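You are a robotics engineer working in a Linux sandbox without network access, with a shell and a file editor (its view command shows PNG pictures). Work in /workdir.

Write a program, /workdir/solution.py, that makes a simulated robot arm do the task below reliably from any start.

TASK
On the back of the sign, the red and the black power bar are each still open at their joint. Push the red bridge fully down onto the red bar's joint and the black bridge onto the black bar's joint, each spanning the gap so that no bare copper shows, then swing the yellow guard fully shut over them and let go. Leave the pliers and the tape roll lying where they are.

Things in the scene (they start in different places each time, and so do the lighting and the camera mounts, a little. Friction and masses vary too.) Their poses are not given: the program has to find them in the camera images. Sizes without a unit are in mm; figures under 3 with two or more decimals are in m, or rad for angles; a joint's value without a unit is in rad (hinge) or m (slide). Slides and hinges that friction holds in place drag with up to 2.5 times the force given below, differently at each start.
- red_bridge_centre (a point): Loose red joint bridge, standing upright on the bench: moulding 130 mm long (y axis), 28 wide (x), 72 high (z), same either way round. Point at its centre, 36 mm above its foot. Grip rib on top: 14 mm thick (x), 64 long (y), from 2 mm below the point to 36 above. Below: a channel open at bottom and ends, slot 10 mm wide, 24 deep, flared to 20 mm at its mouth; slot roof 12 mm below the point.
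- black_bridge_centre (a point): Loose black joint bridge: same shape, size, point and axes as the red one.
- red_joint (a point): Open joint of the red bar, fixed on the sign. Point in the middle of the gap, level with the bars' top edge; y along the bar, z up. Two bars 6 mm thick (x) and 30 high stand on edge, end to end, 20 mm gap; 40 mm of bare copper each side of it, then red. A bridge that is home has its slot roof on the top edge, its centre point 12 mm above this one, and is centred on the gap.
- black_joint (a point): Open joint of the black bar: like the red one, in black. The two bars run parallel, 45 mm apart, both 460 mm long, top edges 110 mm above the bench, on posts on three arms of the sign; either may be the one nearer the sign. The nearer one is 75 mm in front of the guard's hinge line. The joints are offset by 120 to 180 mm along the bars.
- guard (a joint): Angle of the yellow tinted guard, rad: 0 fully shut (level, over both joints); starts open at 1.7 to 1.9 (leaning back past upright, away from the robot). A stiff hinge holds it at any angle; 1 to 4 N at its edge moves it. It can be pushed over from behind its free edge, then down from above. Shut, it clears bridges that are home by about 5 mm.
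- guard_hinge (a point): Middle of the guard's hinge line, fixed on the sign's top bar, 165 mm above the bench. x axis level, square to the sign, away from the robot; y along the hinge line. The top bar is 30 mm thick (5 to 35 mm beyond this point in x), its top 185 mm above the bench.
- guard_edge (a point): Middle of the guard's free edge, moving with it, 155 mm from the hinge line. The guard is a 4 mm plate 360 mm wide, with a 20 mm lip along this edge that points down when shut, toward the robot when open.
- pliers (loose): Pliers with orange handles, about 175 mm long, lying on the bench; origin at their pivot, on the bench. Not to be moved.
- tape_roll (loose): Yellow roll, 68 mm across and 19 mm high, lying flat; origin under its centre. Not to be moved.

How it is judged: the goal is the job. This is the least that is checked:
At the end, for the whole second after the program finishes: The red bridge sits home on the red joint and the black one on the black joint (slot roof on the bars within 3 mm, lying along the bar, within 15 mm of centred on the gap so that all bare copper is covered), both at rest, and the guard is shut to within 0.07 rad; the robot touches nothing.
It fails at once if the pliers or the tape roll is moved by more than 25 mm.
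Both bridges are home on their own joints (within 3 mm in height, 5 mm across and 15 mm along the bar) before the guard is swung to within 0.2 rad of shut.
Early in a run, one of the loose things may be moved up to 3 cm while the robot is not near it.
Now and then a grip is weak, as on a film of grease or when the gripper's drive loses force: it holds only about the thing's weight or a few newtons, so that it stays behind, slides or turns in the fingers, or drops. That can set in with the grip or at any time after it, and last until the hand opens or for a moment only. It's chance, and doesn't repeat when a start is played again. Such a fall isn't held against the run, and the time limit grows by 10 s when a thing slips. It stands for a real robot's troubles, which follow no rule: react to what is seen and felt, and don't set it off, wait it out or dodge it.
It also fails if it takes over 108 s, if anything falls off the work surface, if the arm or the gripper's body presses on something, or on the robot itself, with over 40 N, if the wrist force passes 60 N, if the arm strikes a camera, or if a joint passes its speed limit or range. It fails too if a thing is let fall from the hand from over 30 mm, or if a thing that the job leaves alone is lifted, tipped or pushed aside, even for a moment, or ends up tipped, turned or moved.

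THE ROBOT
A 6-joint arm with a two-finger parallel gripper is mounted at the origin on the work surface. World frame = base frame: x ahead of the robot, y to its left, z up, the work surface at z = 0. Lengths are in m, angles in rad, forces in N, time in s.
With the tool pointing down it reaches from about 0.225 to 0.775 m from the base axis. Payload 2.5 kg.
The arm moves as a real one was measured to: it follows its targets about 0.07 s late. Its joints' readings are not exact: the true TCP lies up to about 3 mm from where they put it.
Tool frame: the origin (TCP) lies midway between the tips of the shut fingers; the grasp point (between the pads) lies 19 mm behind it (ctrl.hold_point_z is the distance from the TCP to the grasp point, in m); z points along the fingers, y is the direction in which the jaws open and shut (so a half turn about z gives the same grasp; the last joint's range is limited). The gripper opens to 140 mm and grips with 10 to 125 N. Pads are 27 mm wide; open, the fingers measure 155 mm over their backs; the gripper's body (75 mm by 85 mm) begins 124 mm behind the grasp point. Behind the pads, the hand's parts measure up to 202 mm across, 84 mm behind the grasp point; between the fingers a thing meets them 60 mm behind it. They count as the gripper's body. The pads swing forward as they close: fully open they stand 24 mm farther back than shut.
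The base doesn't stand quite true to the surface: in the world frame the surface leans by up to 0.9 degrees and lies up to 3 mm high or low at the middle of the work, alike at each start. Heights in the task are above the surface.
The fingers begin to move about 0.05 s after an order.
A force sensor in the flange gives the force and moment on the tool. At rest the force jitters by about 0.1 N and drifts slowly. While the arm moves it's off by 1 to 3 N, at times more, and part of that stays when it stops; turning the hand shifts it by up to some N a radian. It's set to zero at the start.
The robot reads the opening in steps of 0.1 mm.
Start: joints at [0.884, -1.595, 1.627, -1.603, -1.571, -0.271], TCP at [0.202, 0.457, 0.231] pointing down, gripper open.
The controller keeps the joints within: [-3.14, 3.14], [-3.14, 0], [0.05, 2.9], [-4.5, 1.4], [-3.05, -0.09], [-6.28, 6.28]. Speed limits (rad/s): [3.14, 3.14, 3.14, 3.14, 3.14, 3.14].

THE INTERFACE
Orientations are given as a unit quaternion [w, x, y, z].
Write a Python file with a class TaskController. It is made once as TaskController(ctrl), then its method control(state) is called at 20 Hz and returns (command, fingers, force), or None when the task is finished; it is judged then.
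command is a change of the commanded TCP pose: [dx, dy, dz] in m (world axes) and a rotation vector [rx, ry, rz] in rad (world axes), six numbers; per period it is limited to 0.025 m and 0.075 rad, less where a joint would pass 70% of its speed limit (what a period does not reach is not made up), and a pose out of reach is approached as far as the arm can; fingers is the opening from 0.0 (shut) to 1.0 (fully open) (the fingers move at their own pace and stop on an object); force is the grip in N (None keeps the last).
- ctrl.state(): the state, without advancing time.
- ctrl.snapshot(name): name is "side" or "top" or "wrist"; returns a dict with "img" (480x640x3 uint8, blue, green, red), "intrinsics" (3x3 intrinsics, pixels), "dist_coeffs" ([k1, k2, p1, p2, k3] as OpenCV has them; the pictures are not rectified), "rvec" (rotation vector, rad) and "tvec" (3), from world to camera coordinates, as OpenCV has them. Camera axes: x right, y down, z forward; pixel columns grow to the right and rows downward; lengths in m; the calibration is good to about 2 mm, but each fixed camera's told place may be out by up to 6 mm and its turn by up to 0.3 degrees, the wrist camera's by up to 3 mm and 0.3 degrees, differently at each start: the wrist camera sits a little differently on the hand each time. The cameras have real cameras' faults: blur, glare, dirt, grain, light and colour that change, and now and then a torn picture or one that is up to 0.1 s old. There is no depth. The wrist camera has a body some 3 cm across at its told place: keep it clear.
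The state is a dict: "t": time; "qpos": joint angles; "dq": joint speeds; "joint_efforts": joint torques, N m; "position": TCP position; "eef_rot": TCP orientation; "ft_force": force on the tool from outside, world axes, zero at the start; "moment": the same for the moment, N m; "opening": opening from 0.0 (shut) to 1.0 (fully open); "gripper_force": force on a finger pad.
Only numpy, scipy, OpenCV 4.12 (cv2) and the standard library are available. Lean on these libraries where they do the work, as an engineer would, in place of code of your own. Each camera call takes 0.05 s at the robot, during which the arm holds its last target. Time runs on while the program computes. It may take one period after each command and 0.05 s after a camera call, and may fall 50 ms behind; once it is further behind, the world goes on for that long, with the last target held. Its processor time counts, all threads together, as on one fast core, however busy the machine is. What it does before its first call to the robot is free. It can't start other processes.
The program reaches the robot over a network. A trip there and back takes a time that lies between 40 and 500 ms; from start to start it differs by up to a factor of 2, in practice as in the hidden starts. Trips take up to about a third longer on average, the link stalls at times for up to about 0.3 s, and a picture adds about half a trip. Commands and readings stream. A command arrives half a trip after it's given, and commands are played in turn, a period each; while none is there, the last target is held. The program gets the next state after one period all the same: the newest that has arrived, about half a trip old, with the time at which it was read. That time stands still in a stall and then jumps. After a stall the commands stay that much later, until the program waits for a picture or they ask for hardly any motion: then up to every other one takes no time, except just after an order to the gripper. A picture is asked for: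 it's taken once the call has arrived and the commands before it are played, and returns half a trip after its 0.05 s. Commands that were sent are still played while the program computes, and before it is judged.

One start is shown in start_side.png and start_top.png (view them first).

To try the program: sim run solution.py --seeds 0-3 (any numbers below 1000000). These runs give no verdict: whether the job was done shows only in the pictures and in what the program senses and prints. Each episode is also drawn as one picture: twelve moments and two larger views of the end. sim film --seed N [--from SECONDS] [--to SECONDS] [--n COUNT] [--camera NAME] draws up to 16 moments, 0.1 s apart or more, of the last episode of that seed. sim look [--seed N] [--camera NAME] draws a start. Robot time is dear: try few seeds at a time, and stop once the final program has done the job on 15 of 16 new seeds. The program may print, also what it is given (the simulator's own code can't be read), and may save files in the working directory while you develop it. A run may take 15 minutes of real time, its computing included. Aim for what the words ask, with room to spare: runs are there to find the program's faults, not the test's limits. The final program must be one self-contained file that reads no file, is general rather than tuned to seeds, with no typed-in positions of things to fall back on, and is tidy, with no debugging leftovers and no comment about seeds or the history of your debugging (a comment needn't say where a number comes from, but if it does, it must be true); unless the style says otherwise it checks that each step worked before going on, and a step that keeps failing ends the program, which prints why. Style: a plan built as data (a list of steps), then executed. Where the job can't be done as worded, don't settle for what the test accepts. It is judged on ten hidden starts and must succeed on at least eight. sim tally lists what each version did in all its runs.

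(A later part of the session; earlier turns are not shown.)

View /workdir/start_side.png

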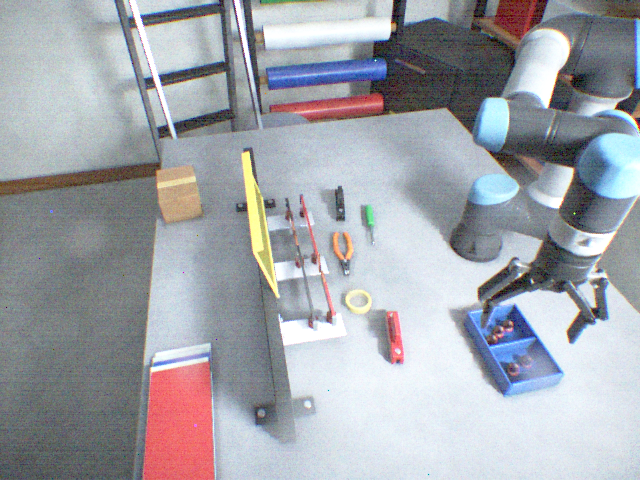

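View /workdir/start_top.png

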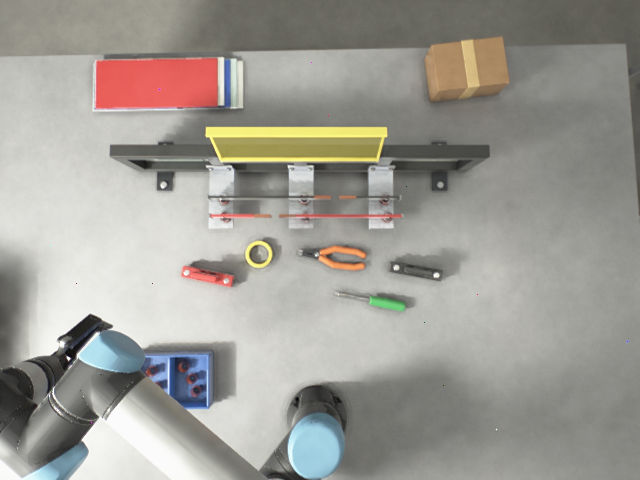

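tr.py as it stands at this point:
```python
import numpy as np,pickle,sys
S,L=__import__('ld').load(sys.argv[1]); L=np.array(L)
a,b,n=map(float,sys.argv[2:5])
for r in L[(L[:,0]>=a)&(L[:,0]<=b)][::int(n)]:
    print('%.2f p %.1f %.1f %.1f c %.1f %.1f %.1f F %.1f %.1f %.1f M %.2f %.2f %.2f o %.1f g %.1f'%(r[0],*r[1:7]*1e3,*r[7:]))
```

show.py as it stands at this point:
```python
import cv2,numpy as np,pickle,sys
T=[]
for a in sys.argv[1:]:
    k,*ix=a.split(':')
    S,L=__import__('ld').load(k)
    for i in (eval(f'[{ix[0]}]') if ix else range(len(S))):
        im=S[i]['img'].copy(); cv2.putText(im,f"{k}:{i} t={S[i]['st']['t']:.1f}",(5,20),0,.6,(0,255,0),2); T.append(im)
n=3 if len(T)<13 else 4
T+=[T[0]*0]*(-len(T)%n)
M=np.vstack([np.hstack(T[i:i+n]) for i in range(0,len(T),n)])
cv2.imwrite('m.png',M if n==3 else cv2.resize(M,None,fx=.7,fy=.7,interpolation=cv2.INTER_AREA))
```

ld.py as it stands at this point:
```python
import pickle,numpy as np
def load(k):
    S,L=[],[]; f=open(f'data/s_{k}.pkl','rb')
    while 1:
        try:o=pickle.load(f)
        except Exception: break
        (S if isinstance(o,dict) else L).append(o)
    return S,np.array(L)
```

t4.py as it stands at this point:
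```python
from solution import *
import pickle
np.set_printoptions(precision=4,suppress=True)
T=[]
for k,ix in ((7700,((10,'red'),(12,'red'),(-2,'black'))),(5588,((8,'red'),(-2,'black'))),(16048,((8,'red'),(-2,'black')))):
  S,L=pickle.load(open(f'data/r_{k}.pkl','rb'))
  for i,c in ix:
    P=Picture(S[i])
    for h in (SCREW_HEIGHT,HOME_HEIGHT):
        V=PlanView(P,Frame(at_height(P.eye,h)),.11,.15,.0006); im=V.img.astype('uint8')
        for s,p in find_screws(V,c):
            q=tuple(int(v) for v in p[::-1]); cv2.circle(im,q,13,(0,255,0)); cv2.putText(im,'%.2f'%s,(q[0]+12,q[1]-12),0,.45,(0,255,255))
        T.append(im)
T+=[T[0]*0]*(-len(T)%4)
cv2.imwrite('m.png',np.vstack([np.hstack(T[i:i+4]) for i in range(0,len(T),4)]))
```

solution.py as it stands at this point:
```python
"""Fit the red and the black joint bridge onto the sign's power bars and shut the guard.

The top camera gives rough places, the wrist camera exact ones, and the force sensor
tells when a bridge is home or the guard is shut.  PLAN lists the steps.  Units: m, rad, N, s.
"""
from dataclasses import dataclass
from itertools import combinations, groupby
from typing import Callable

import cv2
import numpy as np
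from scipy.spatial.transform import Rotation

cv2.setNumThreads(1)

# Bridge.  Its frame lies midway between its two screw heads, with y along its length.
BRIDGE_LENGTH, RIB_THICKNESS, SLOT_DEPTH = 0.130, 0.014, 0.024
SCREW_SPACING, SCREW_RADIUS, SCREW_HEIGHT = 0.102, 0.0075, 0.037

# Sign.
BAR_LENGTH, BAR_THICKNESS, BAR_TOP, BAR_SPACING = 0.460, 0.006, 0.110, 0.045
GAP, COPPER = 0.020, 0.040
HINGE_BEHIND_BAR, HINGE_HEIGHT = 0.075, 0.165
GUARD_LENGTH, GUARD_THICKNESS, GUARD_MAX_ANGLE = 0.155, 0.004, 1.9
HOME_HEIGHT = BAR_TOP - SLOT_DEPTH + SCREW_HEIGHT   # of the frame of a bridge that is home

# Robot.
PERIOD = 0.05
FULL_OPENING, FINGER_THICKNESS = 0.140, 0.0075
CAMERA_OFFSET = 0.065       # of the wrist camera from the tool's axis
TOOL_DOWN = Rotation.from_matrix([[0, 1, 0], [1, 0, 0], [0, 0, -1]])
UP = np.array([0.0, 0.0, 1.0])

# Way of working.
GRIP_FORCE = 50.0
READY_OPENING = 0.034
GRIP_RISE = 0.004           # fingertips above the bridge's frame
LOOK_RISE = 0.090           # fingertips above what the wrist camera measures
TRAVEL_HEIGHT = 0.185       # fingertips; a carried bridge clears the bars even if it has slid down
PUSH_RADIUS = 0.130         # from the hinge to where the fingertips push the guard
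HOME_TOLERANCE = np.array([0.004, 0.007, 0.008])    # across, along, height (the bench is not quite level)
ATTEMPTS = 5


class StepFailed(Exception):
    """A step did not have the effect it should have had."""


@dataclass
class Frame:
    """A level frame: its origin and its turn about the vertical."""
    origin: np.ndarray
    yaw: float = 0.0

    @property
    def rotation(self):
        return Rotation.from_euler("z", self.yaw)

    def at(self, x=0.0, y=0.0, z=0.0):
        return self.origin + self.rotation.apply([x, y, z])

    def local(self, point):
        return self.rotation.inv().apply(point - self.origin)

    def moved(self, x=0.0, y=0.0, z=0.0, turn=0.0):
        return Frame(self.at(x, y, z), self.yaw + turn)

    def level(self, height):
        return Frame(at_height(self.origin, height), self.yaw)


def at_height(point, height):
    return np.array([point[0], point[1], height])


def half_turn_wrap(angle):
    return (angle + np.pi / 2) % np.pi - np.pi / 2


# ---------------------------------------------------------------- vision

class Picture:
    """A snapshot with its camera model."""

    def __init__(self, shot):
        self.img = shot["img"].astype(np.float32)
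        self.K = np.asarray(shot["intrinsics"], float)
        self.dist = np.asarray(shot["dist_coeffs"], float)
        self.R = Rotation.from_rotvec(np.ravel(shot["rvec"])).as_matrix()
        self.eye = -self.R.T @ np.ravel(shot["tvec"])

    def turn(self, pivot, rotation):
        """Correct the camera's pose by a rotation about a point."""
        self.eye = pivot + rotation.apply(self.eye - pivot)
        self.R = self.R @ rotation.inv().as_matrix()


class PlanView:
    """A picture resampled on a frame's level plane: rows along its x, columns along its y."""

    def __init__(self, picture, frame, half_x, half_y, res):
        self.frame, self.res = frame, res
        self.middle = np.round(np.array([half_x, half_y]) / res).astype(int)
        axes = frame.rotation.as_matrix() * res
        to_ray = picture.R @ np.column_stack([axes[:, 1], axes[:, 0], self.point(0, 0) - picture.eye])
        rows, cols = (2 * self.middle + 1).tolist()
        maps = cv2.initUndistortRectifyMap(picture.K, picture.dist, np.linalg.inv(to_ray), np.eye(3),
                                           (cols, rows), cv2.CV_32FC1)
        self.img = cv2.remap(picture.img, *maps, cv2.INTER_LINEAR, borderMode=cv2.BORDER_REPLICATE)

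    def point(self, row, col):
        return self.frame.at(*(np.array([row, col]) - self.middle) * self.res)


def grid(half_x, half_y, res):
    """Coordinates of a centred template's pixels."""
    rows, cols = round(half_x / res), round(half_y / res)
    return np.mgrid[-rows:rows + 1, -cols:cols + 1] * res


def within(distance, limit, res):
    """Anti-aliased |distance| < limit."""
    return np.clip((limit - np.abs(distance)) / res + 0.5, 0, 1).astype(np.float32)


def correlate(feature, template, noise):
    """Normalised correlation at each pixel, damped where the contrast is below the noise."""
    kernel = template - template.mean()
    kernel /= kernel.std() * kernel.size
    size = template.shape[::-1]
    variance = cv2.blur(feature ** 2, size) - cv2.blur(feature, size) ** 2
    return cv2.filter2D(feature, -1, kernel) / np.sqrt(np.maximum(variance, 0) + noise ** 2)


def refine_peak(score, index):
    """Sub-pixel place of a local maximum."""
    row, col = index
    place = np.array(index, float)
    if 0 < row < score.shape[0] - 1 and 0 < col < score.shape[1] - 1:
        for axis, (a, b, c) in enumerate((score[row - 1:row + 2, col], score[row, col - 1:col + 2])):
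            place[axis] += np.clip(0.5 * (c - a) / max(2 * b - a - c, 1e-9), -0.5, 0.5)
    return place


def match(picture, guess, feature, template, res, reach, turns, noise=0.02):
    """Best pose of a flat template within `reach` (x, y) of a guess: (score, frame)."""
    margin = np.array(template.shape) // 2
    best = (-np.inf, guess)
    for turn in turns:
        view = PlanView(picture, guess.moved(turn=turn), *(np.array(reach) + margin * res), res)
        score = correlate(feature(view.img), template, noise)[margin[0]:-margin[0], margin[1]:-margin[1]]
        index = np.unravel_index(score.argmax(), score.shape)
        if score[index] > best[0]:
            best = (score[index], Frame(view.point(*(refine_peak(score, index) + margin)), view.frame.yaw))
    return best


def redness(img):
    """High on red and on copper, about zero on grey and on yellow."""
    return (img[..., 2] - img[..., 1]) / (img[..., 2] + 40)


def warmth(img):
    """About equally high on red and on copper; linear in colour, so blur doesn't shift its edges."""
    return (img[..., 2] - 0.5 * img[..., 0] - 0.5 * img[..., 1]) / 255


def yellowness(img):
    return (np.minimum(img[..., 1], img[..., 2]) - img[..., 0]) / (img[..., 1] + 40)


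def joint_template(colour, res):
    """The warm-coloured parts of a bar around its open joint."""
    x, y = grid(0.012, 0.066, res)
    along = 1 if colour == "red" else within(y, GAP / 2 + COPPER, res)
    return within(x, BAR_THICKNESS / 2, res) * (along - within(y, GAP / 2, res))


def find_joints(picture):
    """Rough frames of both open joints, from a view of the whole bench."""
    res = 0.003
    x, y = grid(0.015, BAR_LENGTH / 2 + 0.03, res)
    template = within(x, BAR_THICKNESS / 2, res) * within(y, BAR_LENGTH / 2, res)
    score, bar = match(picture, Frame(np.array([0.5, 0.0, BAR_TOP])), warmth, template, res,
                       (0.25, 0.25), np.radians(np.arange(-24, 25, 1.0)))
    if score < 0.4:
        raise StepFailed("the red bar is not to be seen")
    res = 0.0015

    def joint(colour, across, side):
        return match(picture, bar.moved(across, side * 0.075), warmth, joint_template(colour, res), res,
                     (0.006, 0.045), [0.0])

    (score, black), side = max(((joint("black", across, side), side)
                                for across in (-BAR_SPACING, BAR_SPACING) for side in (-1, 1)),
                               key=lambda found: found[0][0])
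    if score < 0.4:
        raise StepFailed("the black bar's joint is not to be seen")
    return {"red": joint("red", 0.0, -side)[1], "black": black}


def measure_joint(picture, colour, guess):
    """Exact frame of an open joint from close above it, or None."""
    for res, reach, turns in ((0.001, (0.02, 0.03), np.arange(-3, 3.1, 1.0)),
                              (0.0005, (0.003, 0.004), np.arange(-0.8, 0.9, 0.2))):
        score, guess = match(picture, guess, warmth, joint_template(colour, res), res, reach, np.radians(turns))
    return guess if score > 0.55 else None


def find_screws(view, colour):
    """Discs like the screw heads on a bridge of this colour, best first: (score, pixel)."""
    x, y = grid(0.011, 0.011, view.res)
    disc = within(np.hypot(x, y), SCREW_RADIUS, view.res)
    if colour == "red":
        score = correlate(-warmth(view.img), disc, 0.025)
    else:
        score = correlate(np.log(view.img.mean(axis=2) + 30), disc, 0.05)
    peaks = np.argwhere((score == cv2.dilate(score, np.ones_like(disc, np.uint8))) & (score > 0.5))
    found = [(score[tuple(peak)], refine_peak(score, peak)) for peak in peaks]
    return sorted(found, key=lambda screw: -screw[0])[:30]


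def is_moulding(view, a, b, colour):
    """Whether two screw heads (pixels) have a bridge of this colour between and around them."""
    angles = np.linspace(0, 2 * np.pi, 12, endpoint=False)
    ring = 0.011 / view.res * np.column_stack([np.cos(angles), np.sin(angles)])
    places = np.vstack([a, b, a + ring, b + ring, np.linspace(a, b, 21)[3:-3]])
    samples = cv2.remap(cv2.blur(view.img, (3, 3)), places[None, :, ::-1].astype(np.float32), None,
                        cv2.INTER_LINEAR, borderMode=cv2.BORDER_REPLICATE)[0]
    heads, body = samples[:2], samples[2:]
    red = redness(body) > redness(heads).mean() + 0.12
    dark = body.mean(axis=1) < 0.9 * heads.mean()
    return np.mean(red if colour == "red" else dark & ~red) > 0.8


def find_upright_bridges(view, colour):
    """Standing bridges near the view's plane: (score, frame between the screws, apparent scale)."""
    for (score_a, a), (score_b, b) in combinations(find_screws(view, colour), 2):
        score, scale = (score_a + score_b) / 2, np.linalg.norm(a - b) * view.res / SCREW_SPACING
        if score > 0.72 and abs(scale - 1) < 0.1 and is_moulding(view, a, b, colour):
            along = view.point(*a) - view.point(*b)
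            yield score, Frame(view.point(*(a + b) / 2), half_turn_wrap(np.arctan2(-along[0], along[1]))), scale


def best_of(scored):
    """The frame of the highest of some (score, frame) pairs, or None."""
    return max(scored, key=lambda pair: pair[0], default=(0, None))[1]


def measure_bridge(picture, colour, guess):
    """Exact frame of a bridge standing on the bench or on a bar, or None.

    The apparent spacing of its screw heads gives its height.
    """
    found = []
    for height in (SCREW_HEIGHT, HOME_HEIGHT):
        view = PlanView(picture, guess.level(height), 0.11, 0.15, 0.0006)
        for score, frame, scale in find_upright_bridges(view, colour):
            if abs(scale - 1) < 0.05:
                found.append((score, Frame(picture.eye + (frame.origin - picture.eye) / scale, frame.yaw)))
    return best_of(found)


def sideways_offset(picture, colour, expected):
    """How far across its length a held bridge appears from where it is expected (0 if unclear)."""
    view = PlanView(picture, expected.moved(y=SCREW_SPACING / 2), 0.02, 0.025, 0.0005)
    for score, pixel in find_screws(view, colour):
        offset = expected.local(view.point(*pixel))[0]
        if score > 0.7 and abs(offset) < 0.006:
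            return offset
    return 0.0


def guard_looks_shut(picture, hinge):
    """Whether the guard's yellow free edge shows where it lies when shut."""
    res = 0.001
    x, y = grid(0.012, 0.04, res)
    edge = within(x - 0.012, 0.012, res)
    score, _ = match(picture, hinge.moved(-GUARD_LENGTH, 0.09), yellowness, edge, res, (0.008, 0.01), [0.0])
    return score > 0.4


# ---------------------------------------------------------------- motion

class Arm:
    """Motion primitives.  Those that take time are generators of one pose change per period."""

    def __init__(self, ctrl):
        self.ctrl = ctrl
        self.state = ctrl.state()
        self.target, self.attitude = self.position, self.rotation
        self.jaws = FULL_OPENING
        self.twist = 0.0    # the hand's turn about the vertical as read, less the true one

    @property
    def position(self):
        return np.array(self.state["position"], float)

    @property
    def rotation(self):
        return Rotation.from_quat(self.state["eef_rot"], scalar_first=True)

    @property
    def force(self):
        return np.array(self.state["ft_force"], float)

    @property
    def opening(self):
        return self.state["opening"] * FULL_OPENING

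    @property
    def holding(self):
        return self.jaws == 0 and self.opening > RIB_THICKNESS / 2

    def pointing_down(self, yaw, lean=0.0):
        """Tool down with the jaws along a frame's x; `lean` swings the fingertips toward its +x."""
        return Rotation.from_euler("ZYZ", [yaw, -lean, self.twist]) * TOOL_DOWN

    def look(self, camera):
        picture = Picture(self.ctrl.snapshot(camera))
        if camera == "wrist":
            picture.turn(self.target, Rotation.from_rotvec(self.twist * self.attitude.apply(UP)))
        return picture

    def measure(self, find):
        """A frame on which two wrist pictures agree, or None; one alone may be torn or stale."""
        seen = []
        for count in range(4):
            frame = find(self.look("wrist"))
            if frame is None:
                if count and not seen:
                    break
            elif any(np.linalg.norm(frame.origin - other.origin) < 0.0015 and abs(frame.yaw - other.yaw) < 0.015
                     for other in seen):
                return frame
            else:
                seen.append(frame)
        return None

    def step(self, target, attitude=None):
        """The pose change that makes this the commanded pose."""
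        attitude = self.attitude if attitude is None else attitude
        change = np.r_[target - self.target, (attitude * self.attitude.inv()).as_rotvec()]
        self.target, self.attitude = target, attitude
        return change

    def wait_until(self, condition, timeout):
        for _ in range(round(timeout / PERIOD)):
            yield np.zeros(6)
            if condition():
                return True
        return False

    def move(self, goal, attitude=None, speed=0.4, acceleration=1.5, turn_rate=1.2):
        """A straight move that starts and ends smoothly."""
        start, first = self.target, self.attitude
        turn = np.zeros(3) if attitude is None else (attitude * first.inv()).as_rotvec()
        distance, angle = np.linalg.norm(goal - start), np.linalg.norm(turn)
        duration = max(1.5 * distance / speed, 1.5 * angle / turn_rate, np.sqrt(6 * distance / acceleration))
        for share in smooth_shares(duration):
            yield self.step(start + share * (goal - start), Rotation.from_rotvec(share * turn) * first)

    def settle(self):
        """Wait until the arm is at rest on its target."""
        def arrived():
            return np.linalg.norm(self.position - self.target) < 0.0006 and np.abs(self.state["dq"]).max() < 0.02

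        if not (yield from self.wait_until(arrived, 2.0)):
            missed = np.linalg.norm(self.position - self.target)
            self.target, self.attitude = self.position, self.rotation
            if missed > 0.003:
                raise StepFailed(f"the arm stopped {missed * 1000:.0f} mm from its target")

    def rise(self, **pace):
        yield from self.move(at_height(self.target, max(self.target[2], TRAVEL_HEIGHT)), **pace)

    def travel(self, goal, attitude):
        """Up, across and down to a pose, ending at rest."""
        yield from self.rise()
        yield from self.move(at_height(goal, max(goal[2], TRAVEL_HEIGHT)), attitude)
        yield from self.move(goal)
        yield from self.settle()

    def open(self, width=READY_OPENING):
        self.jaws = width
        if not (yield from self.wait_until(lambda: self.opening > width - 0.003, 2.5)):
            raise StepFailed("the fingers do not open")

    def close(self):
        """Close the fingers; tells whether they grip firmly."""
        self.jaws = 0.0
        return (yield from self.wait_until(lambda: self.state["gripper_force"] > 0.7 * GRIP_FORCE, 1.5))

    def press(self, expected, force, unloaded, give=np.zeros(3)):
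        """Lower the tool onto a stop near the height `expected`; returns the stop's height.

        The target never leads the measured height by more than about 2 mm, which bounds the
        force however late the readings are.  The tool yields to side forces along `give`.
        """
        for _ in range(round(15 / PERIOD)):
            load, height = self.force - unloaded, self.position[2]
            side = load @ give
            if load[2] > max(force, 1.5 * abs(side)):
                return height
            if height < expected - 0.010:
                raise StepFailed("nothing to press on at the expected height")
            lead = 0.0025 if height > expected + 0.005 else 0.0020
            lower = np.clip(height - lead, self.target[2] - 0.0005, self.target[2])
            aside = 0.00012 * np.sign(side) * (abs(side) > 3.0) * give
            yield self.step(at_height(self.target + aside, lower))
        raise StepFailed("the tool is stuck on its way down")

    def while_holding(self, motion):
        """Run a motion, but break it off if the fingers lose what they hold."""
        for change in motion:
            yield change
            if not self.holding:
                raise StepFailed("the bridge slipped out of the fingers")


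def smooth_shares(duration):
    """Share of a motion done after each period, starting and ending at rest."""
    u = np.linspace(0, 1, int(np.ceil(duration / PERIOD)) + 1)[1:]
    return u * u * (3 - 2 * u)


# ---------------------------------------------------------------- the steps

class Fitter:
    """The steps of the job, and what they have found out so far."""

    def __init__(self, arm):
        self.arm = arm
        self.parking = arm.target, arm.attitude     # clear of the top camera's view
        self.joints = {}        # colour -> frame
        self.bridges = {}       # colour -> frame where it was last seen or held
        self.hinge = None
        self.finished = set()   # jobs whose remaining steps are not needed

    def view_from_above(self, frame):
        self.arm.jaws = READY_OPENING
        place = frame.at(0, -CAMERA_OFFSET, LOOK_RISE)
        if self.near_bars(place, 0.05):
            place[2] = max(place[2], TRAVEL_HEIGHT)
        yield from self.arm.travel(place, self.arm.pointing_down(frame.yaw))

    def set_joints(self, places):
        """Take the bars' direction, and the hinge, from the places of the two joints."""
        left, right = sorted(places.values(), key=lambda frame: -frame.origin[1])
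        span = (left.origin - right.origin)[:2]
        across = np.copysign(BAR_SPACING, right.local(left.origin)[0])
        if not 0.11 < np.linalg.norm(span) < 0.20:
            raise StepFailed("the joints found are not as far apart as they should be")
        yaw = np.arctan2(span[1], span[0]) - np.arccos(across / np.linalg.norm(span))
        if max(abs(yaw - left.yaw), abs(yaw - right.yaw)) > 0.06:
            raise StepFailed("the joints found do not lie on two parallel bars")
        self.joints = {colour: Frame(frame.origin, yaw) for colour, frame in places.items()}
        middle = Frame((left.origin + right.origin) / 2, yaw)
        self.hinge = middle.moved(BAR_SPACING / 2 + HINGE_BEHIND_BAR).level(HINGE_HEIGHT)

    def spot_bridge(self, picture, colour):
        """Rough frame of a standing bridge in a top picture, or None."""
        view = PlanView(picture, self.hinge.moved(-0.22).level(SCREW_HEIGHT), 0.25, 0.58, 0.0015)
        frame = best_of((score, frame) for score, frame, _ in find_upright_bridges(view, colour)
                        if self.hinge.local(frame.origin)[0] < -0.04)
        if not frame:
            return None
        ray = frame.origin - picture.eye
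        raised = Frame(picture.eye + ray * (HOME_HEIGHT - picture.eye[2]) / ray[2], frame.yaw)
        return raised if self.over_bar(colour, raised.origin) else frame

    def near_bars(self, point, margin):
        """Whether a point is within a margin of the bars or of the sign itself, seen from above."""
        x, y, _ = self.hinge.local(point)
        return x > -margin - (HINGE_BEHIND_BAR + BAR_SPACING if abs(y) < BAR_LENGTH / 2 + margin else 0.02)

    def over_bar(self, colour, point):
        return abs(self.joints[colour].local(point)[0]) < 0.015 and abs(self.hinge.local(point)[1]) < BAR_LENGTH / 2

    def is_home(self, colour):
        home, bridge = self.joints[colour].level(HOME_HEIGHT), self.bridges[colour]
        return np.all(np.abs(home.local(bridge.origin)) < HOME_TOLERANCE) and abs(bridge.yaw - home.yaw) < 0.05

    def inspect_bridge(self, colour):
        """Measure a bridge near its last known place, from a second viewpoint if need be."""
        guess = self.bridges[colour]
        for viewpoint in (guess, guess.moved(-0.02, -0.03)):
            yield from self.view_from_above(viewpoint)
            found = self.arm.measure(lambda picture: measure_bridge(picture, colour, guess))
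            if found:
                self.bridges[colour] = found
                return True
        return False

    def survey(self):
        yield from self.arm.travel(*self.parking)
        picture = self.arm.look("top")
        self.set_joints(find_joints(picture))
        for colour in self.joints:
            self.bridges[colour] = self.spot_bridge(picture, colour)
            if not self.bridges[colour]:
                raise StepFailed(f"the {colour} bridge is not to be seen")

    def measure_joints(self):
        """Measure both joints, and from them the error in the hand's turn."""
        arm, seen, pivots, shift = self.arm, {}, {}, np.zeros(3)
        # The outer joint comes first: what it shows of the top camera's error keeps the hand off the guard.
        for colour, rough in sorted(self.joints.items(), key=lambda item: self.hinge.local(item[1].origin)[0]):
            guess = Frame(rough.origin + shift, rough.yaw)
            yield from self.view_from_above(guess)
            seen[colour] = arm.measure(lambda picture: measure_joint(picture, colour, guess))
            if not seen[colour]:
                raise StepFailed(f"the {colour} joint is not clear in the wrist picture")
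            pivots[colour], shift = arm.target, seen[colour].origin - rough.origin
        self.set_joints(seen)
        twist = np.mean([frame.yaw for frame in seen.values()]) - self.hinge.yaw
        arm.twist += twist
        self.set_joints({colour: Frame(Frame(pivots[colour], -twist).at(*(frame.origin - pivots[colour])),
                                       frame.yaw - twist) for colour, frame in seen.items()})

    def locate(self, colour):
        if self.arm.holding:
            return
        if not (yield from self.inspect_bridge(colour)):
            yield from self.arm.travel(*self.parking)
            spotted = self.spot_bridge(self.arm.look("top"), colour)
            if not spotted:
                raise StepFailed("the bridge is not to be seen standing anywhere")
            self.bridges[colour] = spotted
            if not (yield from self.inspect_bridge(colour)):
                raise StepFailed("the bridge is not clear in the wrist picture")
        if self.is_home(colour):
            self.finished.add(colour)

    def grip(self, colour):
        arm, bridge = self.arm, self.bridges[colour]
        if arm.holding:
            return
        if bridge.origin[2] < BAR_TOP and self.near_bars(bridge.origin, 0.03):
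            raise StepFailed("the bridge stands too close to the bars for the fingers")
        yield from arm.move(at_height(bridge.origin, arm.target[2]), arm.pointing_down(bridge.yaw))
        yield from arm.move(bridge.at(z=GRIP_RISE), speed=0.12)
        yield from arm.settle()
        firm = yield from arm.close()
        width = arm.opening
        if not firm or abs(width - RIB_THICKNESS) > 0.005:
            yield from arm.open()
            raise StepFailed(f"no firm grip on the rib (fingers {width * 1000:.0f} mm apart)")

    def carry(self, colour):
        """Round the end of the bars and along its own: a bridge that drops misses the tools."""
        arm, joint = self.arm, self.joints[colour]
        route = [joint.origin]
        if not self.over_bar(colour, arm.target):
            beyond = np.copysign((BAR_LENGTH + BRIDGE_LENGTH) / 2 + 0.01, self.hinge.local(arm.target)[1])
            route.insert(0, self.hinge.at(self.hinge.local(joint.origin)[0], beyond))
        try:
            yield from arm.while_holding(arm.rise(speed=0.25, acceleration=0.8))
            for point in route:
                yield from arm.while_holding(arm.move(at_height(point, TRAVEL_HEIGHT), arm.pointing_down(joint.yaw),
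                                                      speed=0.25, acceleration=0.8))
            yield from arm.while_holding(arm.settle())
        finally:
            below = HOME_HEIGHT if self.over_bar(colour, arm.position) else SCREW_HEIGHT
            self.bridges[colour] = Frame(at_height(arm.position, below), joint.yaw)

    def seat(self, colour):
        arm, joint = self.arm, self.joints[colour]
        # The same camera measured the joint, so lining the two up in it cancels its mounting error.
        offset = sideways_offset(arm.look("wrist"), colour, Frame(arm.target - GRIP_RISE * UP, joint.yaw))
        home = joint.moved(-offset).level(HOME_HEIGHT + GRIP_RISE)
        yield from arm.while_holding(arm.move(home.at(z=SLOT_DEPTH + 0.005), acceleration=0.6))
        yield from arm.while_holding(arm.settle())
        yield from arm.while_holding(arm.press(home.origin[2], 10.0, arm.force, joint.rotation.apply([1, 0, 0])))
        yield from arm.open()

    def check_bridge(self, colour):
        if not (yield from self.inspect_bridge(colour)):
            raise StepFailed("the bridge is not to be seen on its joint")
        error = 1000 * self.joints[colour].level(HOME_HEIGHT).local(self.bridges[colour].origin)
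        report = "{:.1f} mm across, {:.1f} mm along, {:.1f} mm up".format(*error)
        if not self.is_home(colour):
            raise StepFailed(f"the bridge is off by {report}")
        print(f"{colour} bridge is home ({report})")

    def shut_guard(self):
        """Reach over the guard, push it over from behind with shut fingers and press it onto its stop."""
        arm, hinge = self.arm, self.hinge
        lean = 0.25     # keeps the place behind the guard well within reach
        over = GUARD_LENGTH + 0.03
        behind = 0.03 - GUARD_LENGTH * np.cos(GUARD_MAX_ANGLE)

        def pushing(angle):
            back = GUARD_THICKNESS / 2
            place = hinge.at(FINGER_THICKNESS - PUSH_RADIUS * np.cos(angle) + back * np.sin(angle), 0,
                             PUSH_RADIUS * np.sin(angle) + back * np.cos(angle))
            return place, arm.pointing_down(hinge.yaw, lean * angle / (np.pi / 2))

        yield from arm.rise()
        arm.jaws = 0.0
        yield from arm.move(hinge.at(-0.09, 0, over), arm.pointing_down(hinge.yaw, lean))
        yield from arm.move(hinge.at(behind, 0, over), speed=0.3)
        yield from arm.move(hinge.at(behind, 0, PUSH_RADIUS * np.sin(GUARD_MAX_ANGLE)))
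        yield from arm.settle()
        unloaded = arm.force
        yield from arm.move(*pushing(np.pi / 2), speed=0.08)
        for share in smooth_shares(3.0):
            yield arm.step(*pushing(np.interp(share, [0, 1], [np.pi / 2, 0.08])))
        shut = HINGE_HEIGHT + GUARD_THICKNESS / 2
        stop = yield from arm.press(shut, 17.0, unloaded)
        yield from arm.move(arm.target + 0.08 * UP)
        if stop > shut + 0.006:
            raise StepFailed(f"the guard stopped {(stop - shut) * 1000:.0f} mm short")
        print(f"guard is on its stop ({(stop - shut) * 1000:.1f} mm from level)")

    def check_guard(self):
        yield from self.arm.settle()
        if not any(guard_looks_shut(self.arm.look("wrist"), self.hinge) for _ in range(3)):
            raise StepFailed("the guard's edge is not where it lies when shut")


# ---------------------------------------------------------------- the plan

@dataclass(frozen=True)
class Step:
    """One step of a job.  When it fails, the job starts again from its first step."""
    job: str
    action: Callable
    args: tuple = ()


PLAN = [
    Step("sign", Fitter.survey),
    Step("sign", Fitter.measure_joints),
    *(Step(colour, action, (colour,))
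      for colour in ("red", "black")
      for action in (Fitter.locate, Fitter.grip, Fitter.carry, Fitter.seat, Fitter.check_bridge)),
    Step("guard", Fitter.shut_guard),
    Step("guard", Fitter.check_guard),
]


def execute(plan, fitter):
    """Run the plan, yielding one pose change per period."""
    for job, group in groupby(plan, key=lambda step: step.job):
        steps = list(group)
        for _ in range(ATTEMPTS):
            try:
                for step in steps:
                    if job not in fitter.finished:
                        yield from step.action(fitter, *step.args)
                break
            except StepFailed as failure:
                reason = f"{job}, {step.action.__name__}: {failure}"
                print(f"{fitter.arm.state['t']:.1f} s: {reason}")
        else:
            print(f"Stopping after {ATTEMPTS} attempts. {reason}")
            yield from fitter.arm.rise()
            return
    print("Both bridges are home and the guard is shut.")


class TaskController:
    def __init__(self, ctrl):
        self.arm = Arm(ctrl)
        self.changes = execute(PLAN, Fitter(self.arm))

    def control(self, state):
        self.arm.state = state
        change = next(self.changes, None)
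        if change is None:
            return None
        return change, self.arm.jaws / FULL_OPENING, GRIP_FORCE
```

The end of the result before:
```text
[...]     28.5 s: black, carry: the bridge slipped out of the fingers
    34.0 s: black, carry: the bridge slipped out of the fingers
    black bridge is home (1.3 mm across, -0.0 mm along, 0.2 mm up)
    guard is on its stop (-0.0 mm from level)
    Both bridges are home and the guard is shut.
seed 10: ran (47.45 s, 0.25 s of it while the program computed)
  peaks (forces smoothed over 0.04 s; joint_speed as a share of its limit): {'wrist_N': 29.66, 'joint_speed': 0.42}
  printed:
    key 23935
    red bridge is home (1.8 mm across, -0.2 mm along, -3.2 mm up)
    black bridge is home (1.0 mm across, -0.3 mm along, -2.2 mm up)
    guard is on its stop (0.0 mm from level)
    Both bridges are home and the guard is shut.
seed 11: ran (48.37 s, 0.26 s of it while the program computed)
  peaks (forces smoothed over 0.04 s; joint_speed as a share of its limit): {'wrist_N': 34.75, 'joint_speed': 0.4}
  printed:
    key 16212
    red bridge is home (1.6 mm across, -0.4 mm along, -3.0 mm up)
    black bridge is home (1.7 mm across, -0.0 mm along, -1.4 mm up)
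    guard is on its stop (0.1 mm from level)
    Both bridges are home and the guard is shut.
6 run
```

```bash
cd /workdir; python3 tr.py 11177 27 28.7 2; python3 tr.py 11177 32.5 34.2 2; echo; python3 tr.py 1675 16 23 4; python3 show.py 11177:10,12,14,16,17,-1 16212:7,8,-1; python3 - <<'E'
import ld,numpy as np
from solution import *
for k in (551,1675,33451,11177,23935,16212):
    S,L=ld.load(k); o=[]
    for i,d in enumerate(S[5:]):
        P=Picture(d)
        for c in('red','black'):
          for h in (SCREW_HEIGHT,HOME_HEIGHT):
            o+=[(i+5,c[0],int(h*1e3),round(float(s),2),round(float(sc),3)) for s,f,sc in find_upright_bridges(PlanView(P,Frame(at_height(P.eye,h)),.11,.15,.0006),c)]
    print(k,o)
E
```

View /workdir/m.png

```text
27.01 p 361.4 -271.2 68.4 c 361.4 -271.2 39.7 F -0.7 2.2 0.4 M -0.05 -0.00 -0.04 o 34.0 g 0.0
27.11 p 361.4 -271.2 57.8 c 361.4 -271.2 39.7 F 1.1 1.8 -0.3 M -0.05 0.02 -0.02 o 34.0 g 0.0
27.21 p 361.4 -271.1 49.0 c 361.4 -271.2 39.7 F -0.7 2.1 -1.0 M -0.03 0.01 -0.04 o 34.0 g 0.0
27.30 p 361.3 -271.1 43.2 c 361.4 -271.2 39.7 F -0.6 2.4 -0.3 M -0.03 -0.00 -0.04 o 34.0 g 0.0
27.41 p 361.3 -271.1 40.0 c 361.4 -271.2 39.7 F 0.4 2.4 -0.6 M -0.04 0.01 -0.00 o 34.0 g 0.0
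27.51 p 361.4 -271.1 39.7 c 361.4 -271.2 39.7 F 0.3 2.8 -0.0 M -0.03 0.01 -0.01 o 34.0 g 0.0
27.60 p 361.4 -271.2 39.7 c 361.4 -271.2 39.7 F 0.4 2.7 0.2 M -0.04 0.02 -0.02 o 34.0 g 0.0
27.71 p 361.4 -271.2 39.7 c 361.4 -271.2 39.7 F 0.1 2.8 -0.3 M -0.05 0.02 -0.02 o 34.0 g 0.0
27.81 p 361.4 -271.2 39.7 c 361.4 -271.2 39.7 F -1.1 1.9 0.2 M -0.17 0.20 -0.02 o 13.8 g 3.5
27.90 p 361.5 -271.3 39.9 c 361.4 -271.2 43.4 F 0.1 2.5 1.2 M 0.01 -0.08 -0.03 o 12.3 g 49.3
28.01 p 361.5 -271.3 39.8 c 361.4 -271.2 53.5 F -0.1 2.0 -1.2 M -0.11 -0.10 -0.02 o 12.3 g 49.0
28.08 p 361.5 -271.3 39.8 c 361.4 -271.2 68.5 F -0.5 2.5 -1.6 M -0.02 0.01 -0.04 o 13.1 g 26.5
28.21 p 361.2 -270.9 42.3 c 361.4 -271.2 86.9 F -0.5 2.2 -2.9 M -0.04 0.00 -0.02 o 13.4 g 14.3
28.31 p 361.2 -270.9 51.0 c 361.4 -271.2 107.2 F 0.1 2.9 -3.1 M -0.03 -0.00 -0.03 o 13.4 g 11.5
28.41 p 361.3 -271.0 65.0 c 361.4 -271.2 127.8 F -0.3 2.8 -1.5 M -0.05 0.05 -0.02 o 13.4 g 8.5
28.51 p 361.4 -271.2 82.8 c 361.4 -271.2 139.4 F -0.8 2.1 -1.2 M -0.02 -0.01 -0.03 o 0.2 g 0.0
28.61 p 361.4 -271.2 102.8 c 361.4 -271.2 150.0 F -0.4 2.7 -1.9 M -0.02 0.00 -0.02 o 0.0 g 0.0
32.57 p 362.3 -271.1 62.8 c 362.3 -271.1 40.1 F -1.4 2.7 0.0 M -0.05 0.00 -0.02 o 34.0 g 0.0
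32.67 p 362.3 -271.0 53.0 c 362.3 -271.1 39.6 F -0.4 2.4 -1.3 M -0.03 -0.01 -0.02 o 34.0 g 0.0
32.77 p 362.2 -271.0 45.4 c 362.3 -271.1 39.6 F 0.5 1.9 -0.7 M -0.04 0.01 -0.03 o 34.0 g 0.0
32.87 p 362.2 -271.0 40.9 c 362.3 -271.1 39.6 F 0.9 2.3 -0.5 M -0.04 0.00 -0.02 o 34.0 g 0.0
32.97 p 362.2 -271.0 39.5 c 362.3 -271.1 39.6 F 0.2 1.8 -0.4 M -0.02 -0.02 -0.03 o 34.0 g 0.0
33.07 p 362.3 -271.1 39.5 c 362.3 -271.1 39.6 F -0.0 1.5 -0.4 M -0.03 -0.01 -0.02 o 34.0 g 0.0
33.17 p 362.3 -271.1 39.6 c 362.3 -271.1 39.6 F -0.1 1.4 -0.3 M -0.03 -0.00 -0.02 o 34.0 g 0.0
33.24 p 362.3 -271.1 39.6 c 362.3 -271.1 39.6 F -0.0 1.6 -0.3 M -0.03 0.01 -0.01 o 31.7 g 0.0
33.37 p 362.4 -271.2 39.7 c 362.3 -271.1 40.5 F -0.0 2.1 0.6 M 0.05 -0.09 -0.01 o 12.3 g 49.2
33.44 p 362.4 -271.2 39.7 c 362.3 -271.1 47.6 F 0.1 2.0 1.0 M 0.07 -0.09 -0.02 o 12.3 g 49.3
33.57 p 362.3 -271.1 39.6 c 362.3 -271.1 60.4 F -0.0 1.9 -2.0 M -0.02 -0.00 -0.01 o 13.1 g 24.9
33.66 p 362.2 -270.9 40.0 c 362.3 -271.1 77.3 F 0.1 2.5 -2.5 M -0.04 -0.01 -0.02 o 13.4 g 15.5
33.77 p 362.1 -270.8 45.7 c 362.3 -271.1 96.8 F -0.4 2.1 -2.4 M -0.02 -0.01 -0.03 o 13.4 g 13.4
33.86 p 362.1 -270.9 56.1 c 362.3 -271.1 117.5 F -0.7 2.4 -1.6 M -0.02 0.02 -0.05 o 13.4 g 10.4
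33.96 p 362.2 -270.9 71.9 c 362.3 -271.1 137.8 F -0.9 2.3 -1.7 M -0.01 0.01 -0.04 o 10.8 g 0.0
34.04 p 362.3 -271.1 87.5 c 362.3 -271.1 143.7 F -1.3 2.2 -1.0 M -0.02 -0.03 -0.05 o 0.0 g 0.0
34.16 p 362.3 -271.1 111.3 c 362.3 -271.1 157.5 F -1.0 1.7 -0.5 M -0.00 0.00 -0.02 o 0.0 g 0.0

16.05 p 512.7 120.3 153.9 c 512.8 120.3 151.6 F -1.3 0.3 -0.6 M 0.01 0.01 0.02 o 12.4 g 49.1
16.25 p 512.7 120.3 152.4 c 512.8 120.3 149.9 F -1.4 1.2 -1.3 M 0.00 0.02 0.01 o 12.4 g 49.1
16.44 p 512.7 120.3 150.6 c 512.8 120.3 148.1 F -0.6 0.7 -1.5 M 0.01 0.01 -0.01 o 12.4 g 49.1
16.64 p 512.7 120.3 148.9 c 512.8 120.3 146.5 F -1.1 1.0 -1.5 M 0.01 0.02 0.00 o 12.4 g 49.1
16.85 p 512.7 120.3 147.2 c 512.8 120.3 144.7 F -0.6 0.3 -1.6 M 0.00 -0.00 0.00 o 12.4 g 49.1
17.05 p 512.7 120.3 145.4 c 512.8 120.3 142.9 F -0.6 0.6 -2.2 M -0.01 0.01 0.01 o 12.4 g 49.1
17.24 p 512.7 120.3 143.9 c 512.8 120.3 141.4 F -0.5 0.9 -1.5 M 0.01 -0.00 0.00 o 12.4 g 49.1
17.45 p 512.7 120.3 142.1 c 512.8 120.3 139.6 F -0.8 0.5 -1.5 M 0.01 0.02 0.01 o 12.4 g 49.1
17.64 p 512.7 120.3 140.4 c 512.8 120.3 137.9 F -0.1 1.0 -1.4 M 0.02 0.01 -0.00 o 12.4 g 49.1
17.84 p 512.7 120.3 138.7 c 512.8 120.3 136.2 F -0.7 1.3 -1.9 M 0.03 0.01 -0.01 o 12.4 g 49.1
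18.04 p 512.7 120.3 137.0 c 512.8 120.3 134.5 F -1.1 0.7 -0.9 M 0.01 0.02 -0.00 o 12.4 g 49.1
18.23 p 512.7 120.3 135.3 c 512.8 120.3 132.9 F -1.5 0.8 -1.2 M 0.02 0.04 0.02 o 12.4 g 49.1
18.45 p 512.7 120.3 133.6 c 512.8 120.3 131.1 F -1.3 0.4 -1.2 M 0.01 0.02 -0.00 o 12.4 g 49.1
18.62 p 512.7 120.3 132.1 c 512.8 120.3 129.6 F -1.0 0.6 -1.5 M 0.01 0.03 0.01 o 12.4 g 49.1
18.82 p 512.7 120.3 130.4 c 512.8 120.3 128.4 F -0.8 0.9 -1.1 M 0.01 0.02 -0.00 o 12.4 g 49.1
19.03 p 512.7 120.3 129.1 c 512.8 120.3 127.1 F -0.9 0.3 -1.8 M -0.00 0.01 0.00 o 12.4 g 49.1
19.24 p 512.7 120.3 127.5 c 512.8 120.3 125.5 F -0.5 0.6 -1.5 M -0.00 0.02 0.01 o 12.4 g 49.1
19.44 p 512.7 120.3 126.3 c 512.8 120.3 124.3 F -0.7 0.6 -1.9 M -0.01 0.01 0.00 o 12.4 g 49.1
19.62 p 513.1 120.3 125.8 c 512.8 120.3 123.8 F -4.8 0.8 12.8 M -0.01 1.33 0.00 o 12.4 g 50.8
19.85 p 513.6 120.3 125.6 c 512.8 120.3 123.8 F -2.6 1.1 10.1 M 0.03 0.32 0.01 o 13.3 g 26.7
20.05 p 512.8 120.3 123.8 c 512.8 120.3 137.0 F -1.0 0.9 0.4 M 0.02 0.02 -0.00 o 34.0 g 0.0
20.24 p 512.6 120.3 125.4 c 512.8 120.3 171.8 F -0.8 1.7 -1.6 M 0.01 0.01 0.00 o 34.0 g 0.0
20.43 p 512.7 120.3 150.4 c 512.7 118.8 185.7 F -1.0 1.3 -0.7 M -0.00 0.03 0.00 o 34.0 g 0.0
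20.65 p 513.2 120.3 182.5 c 510.4 92.3 197.1 F -0.8 0.9 1.4 M -0.00 0.01 0.01 o 34.0 g 0.0
20.85 p 511.7 108.8 189.9 c 507.6 61.1 210.6 F -0.2 2.6 -0.0 M 0.13 0.00 -0.00 o 34.0 g 0.0
21.03 p 509.2 78.7 203.0 c 507.1 55.5 213.0 F -1.0 0.8 -0.6 M -0.04 0.03 0.01 o 34.0 g 0.0
21.24 p 507.3 56.1 212.8 c 507.1 55.5 213.0 F -0.7 0.1 0.5 M -0.14 0.03 -0.00 o 34.0 g 0.0
22.06 p 507.1 55.5 213.0 c 499.6 37.6 211.6 F -0.7 1.3 -0.2 M 0.02 0.02 0.00 o 34.0 g 0.0
22.27 p 505.3 51.3 212.6 c 480.0 -8.9 208.1 F -0.3 1.9 -0.3 M 0.19 -0.08 -0.00 o 34.0 g 0.0
22.48 p 491.4 18.1 210.1 c 452.7 -73.7 203.1 F -0.4 1.0 1.4 M 0.11 -0.03 0.00 o 34.0 g 0.0
22.68 p 467.2 -39.5 205.8 c 422.0 -146.3 197.6 F 0.6 1.3 -0.2 M 0.15 -0.07 -0.00 o 34.0 g 0.0
22.86 p 442.3 -99.0 201.3 c 392.5 -216.3 192.3 F -1.0 2.7 0.6 M 0.03 0.01 -0.01 o 34.0 g 0.0
551 [(5, 'r', 37, 0.83, 0.979), (6, 'r', 37, 0.83, 0.979), (8, 'r', 123, 0.91, 0.992), (9, 'r', 123, 0.91, 0.992), (10, 'b', 37, 0.89, 1.002), (11, 'b', 37, 0.89, 1.002), (12, 'b', 123, 0.72, 0.997), (13, 'b', 123, 0.89, 0.995), (13, 'b', 123, 0.72, 1.021), (14, 'b', 123, 0.89, 0.996), (14, 'b', 123, 0.72, 1.019), (15, 'r', 123, 0.85, 0.995)]
1675 [(5, 'r', 37, 0.89, 0.996), (6, 'r', 37, 0.89, 0.996), (8, 'r', 123, 0.89, 0.997), (9, 'r', 123, 0.9, 0.997), (10, 'b', 37, 0.89, 0.995), (11, 'b', 37, 0.89, 0.995), (13, 'b', 123, 0.86, 1.002), (13, 'b', 123, 0.74, 0.943), (13, 'b', 123, 0.74, 1.047), (14, 'b', 123, 0.86, 1.002), (14, 'b', 123, 0.74, 0.947), (14, 'b', 123, 0.74, 1.047), (15, 'r', 123, 0.83, 0.996)]
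33451 [(5, 'r', 37, 0.9, 0.997), (6, 'r', 37, 0.9, 0.997), (8, 'r', 123, 0.91, 0.997), (9, 'r', 123, 0.91, 0.997), (10, 'b', 37, 0.91, 0.996), (11, 'b', 37, 0.91, 0.996), (13, 'b', 123, 0.89, 1.001), (13, 'b', 123, 0.72, 1.04), (13, 'b', 123, 0.75, 0.955), (14, 'b', 123, 0.89, 1.001), (14, 'b', 123, 0.72, 1.04), (14, 'b', 123, 0.76, 0.955), (15, 'r', 123, 0.83, 0.991)]
11177 [(5, 'r', 37, 0.92, 1.001), (6, 'r', 37, 0.92, 1.001), (8, 'r', 123, 0.9, 0.997), (9, 'r', 123, 0.9, 0.997), (10, 'b', 37, 0.94, 0.994), (11, 'b', 37, 0.94, 0.994), (12, 'b', 37, 0.94, 0.995), (12, 'b', 37, 0.75, 1.009), (13, 'b', 37, 0.94, 0.995), (13, 'b', 37, 0.74, 1.009), (14, 'b', 37, 0.94, 0.995), (14, 'b', 37, 0.74, 1.011), (15, 'b', 37, 0.94, 0.995), (15, 'b', 37, 0.74, 1.011), (17, 'b', 123, 0.93, 1.0), (17, 'b', 123, 0.75, 1.016), (17, 'b', 123, 0.75, 1.036), (17, 'b', 123, 0.73, 1.052), (17, 'b', 123, 0.73, 0.96), (17, 'b', 123, 0.72, 0.956), (18, 'b', 123, 0.93, 1.0), (18, 'b', 123, 0.75, 1.016), (18, 'b', 123, 0.75, 1.036), (18, 'b', 123, 0.73, 1.058), (18, 'b', 123, 0.72, 0.909), (18, 'b', 123, 0.73, 0.955), (18, 'b', 123, 0.73, 0.958), (19, 'r', 123, 0.82, 0.994)]
23935 [(5, 'r', 37, 0.9, 0.991), (6, 'r', 37, 0.9, 0.991), (8, 'r', 123, 0.91, 0.99), (9, 'r', 123, 0.91, 0.99), (10, 'b', 37, 0.88, 0.988), (11, 'b', 37, 0.88, 0.988), (13, 'b', 123, 0.82, 0.994), (13, 'b', 123, 0.72, 0.936), (14, 'b', 123, 0.82, 0.993), (14, 'b', 123, 0.72, 0.935), (15, 'r', 123, 0.83, 0.988)]
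16212 [(5, 'r', 37, 0.88, 0.99), (6, 'r', 37, 0.88, 0.99), (8, 'r', 123, 0.9, 0.99), (9, 'r', 123, 0.9, 0.99), (10, 'b', 37, 0.91, 0.99), (10, 'b', 37, 0.74, 1.043), (11, 'b', 37, 0.91, 0.991), (11, 'b', 37, 0.75, 1.043), (13, 'b', 123, 0.88, 0.995), (13, 'b', 123, 0.72, 0.908), (14, 'b', 123, 0.88, 0.995), (15, 'r', 123, 0.82, 0.99)]
```

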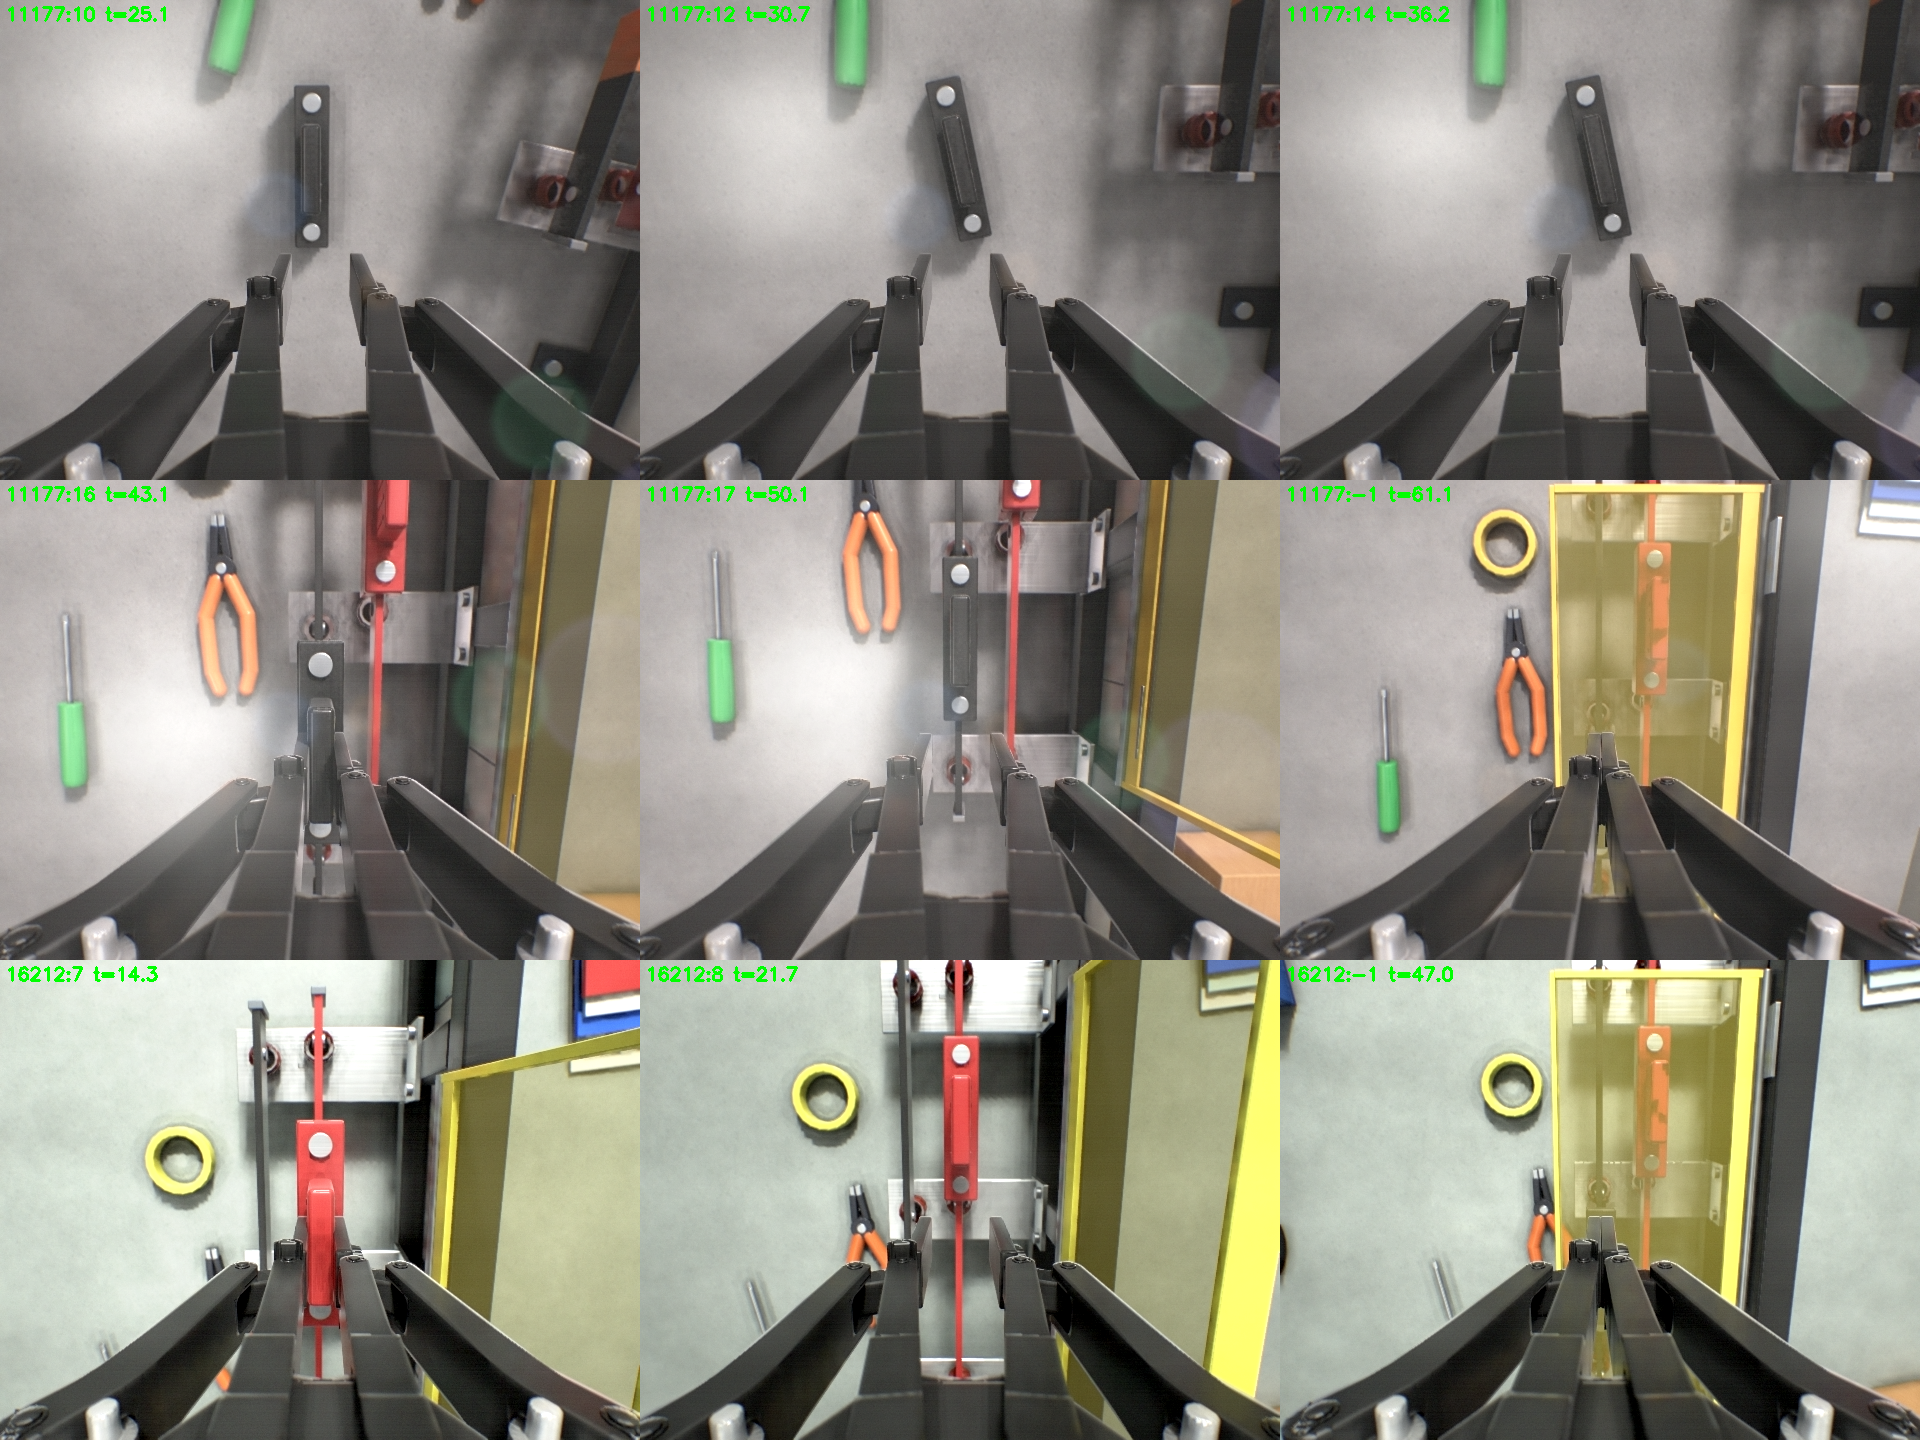

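```bash
cd /workdir; cp solution.py v2.py; python3 - <<'E'
s=open('solution.py').read()
a=s.index('    """Discs like the screw'); b=s.index("    found = [(score[tuple(peak)]")
s=s[:a]+'''    """Discs like the screw heads on a bridge of this colour, best first: (score, pixel).

    The score tells how well the gradient points inward all round the rim, whatever its strength.
    """
    feature = -2 * warmth(view.img) if colour == "red" else np.log(view.img.mean(axis=2) + 30)
    slopes = np.gradient(cv2.GaussianBlur(feature, (0, 0), 0.001 / view.res), view.res)
    strength = np.hypot(np.hypot(*slopes), 15.0)
    x, y = grid(0.010, 0.010, view.res)
    radius = np.maximum(np.hypot(x, y), view.res)
    rim = within(radius - SCREW_RADIUS, 0.0015, view.res)
    score = sum(cv2.filter2D(slope / strength, -1, -axis / radius * rim / rim.sum())
                for slope, axis in zip(slopes, (x, y)))
    peaks = np.argwhere((score == cv2.dilate(score, np.ones_like(rim, np.uint8))) & (score > 0.4))
'''+s[b:]
s=s.replace("if score > 0.72 and","if score > 0.5 and")
open('solution.py','w').write(s)
E
cat > t5.py <<'E'
import ld,numpy as np,glob,pickle,types,v2
from solution import *
np.set_printoptions(precision=2,suppress=True,linewidth=200)
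R=[ld.load(f[7:-4])[0] for f in glob.glob('data/s_*')]+[pickle.load(open(f'data/r_{k}.pkl','rb'))[0] for k in (13481,18249,5588,7700,16048)]
A={'red':[],'black':[]}
for S in R:
    for i,d in enumerate(S[1:]):
        if d['name']!='wrist' or d['st']['opening']<.2: continue
        P=Picture(d)
        for c in A:
            o=sorted([s for h in (SCREW_HEIGHT,HOME_HEIGHT) for s,f,sc in find_upright_bridges(PlanView(P,Frame(at_height(P.eye,h)),.11,.15,.0006),c)])[::-1]+[0,0]
            a=v2.measure_bridge(P,c,v2.Frame(P.eye)); b=measure_bridge(P,c,Frame(P.eye))
            if a or b: A[c].append([o[0],o[1],1e3*np.linalg.norm(a.origin-b.origin) if a and b else -1 if a else -2])
for c in A:
    a=np.array(A[c]); print(c,len(a),'\n',a[a[:,0].argsort()[:8]].T,'second',np.sort(a[:,1])[-5:],'diff',np.sort(a[:,2])[-5:])
A={'red':[],'black':[]}
for d in [S[0] for S in R]+[d for f in glob.glob('data/p2_*') for d in pickle.load(open(f,'rb'))]:
    F=Fitter(types.SimpleNamespace(target=0,attitude=0)); P=Picture(d); F.set_joints(find_joints(P))
    V=PlanView(P, F.hinge.moved(-0.22).level(SCREW_HEIGHT), 0.25, 0.58, 0.0015)
    for c in A: A[c].append((sorted([s for s,f,_ in find_upright_bridges(V,c) if F.hinge.local(f.origin)[0]<-.04])[::-1]+[0,0])[:2])
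for c in A: a=np.array(A[c]); print('top',c,len(a),np.sort(a[:,0])[:8],np.sort(a[:,1])[-5:])
E
python3 t5.py
```

```text
red 50 
 [[ 0.54  0.58  0.59  0.6   0.66  0.66  0.96  0.96]
 [ 0.    0.58  0.58  0.    0.57  0.57  0.62  0.62]
 [-2.   -2.   -2.   -2.   -2.   -2.    1.79  1.73]] second [0.74 0.74 0.75 0.77 0.78] diff [1.79 1.99 1.99 2.01 2.16]
black 109 
 [[ 0.51  0.55  0.57  0.57  0.57  0.59  0.59  0.61]
 [ 0.    0.    0.55  0.55  0.56  0.59  0.58  0.55]
 [-2.   -2.   -2.   -2.   -2.   -2.   -2.   -2.  ]] second [0.86 0.86 0.86 0.89 0.89] diff [0.89 0.94 1.1  1.21 1.35]
top red 83 [0.95 0.96 0.96 0.96 0.96 0.96 0.96 0.97] [0.78 0.79 0.81 0.82 0.84]
top black 83 [0.95 0.95 0.95 0.95 0.96 0.96 0.96 0.96] [0.87 0.87 0.87 0.87 0.88]
```

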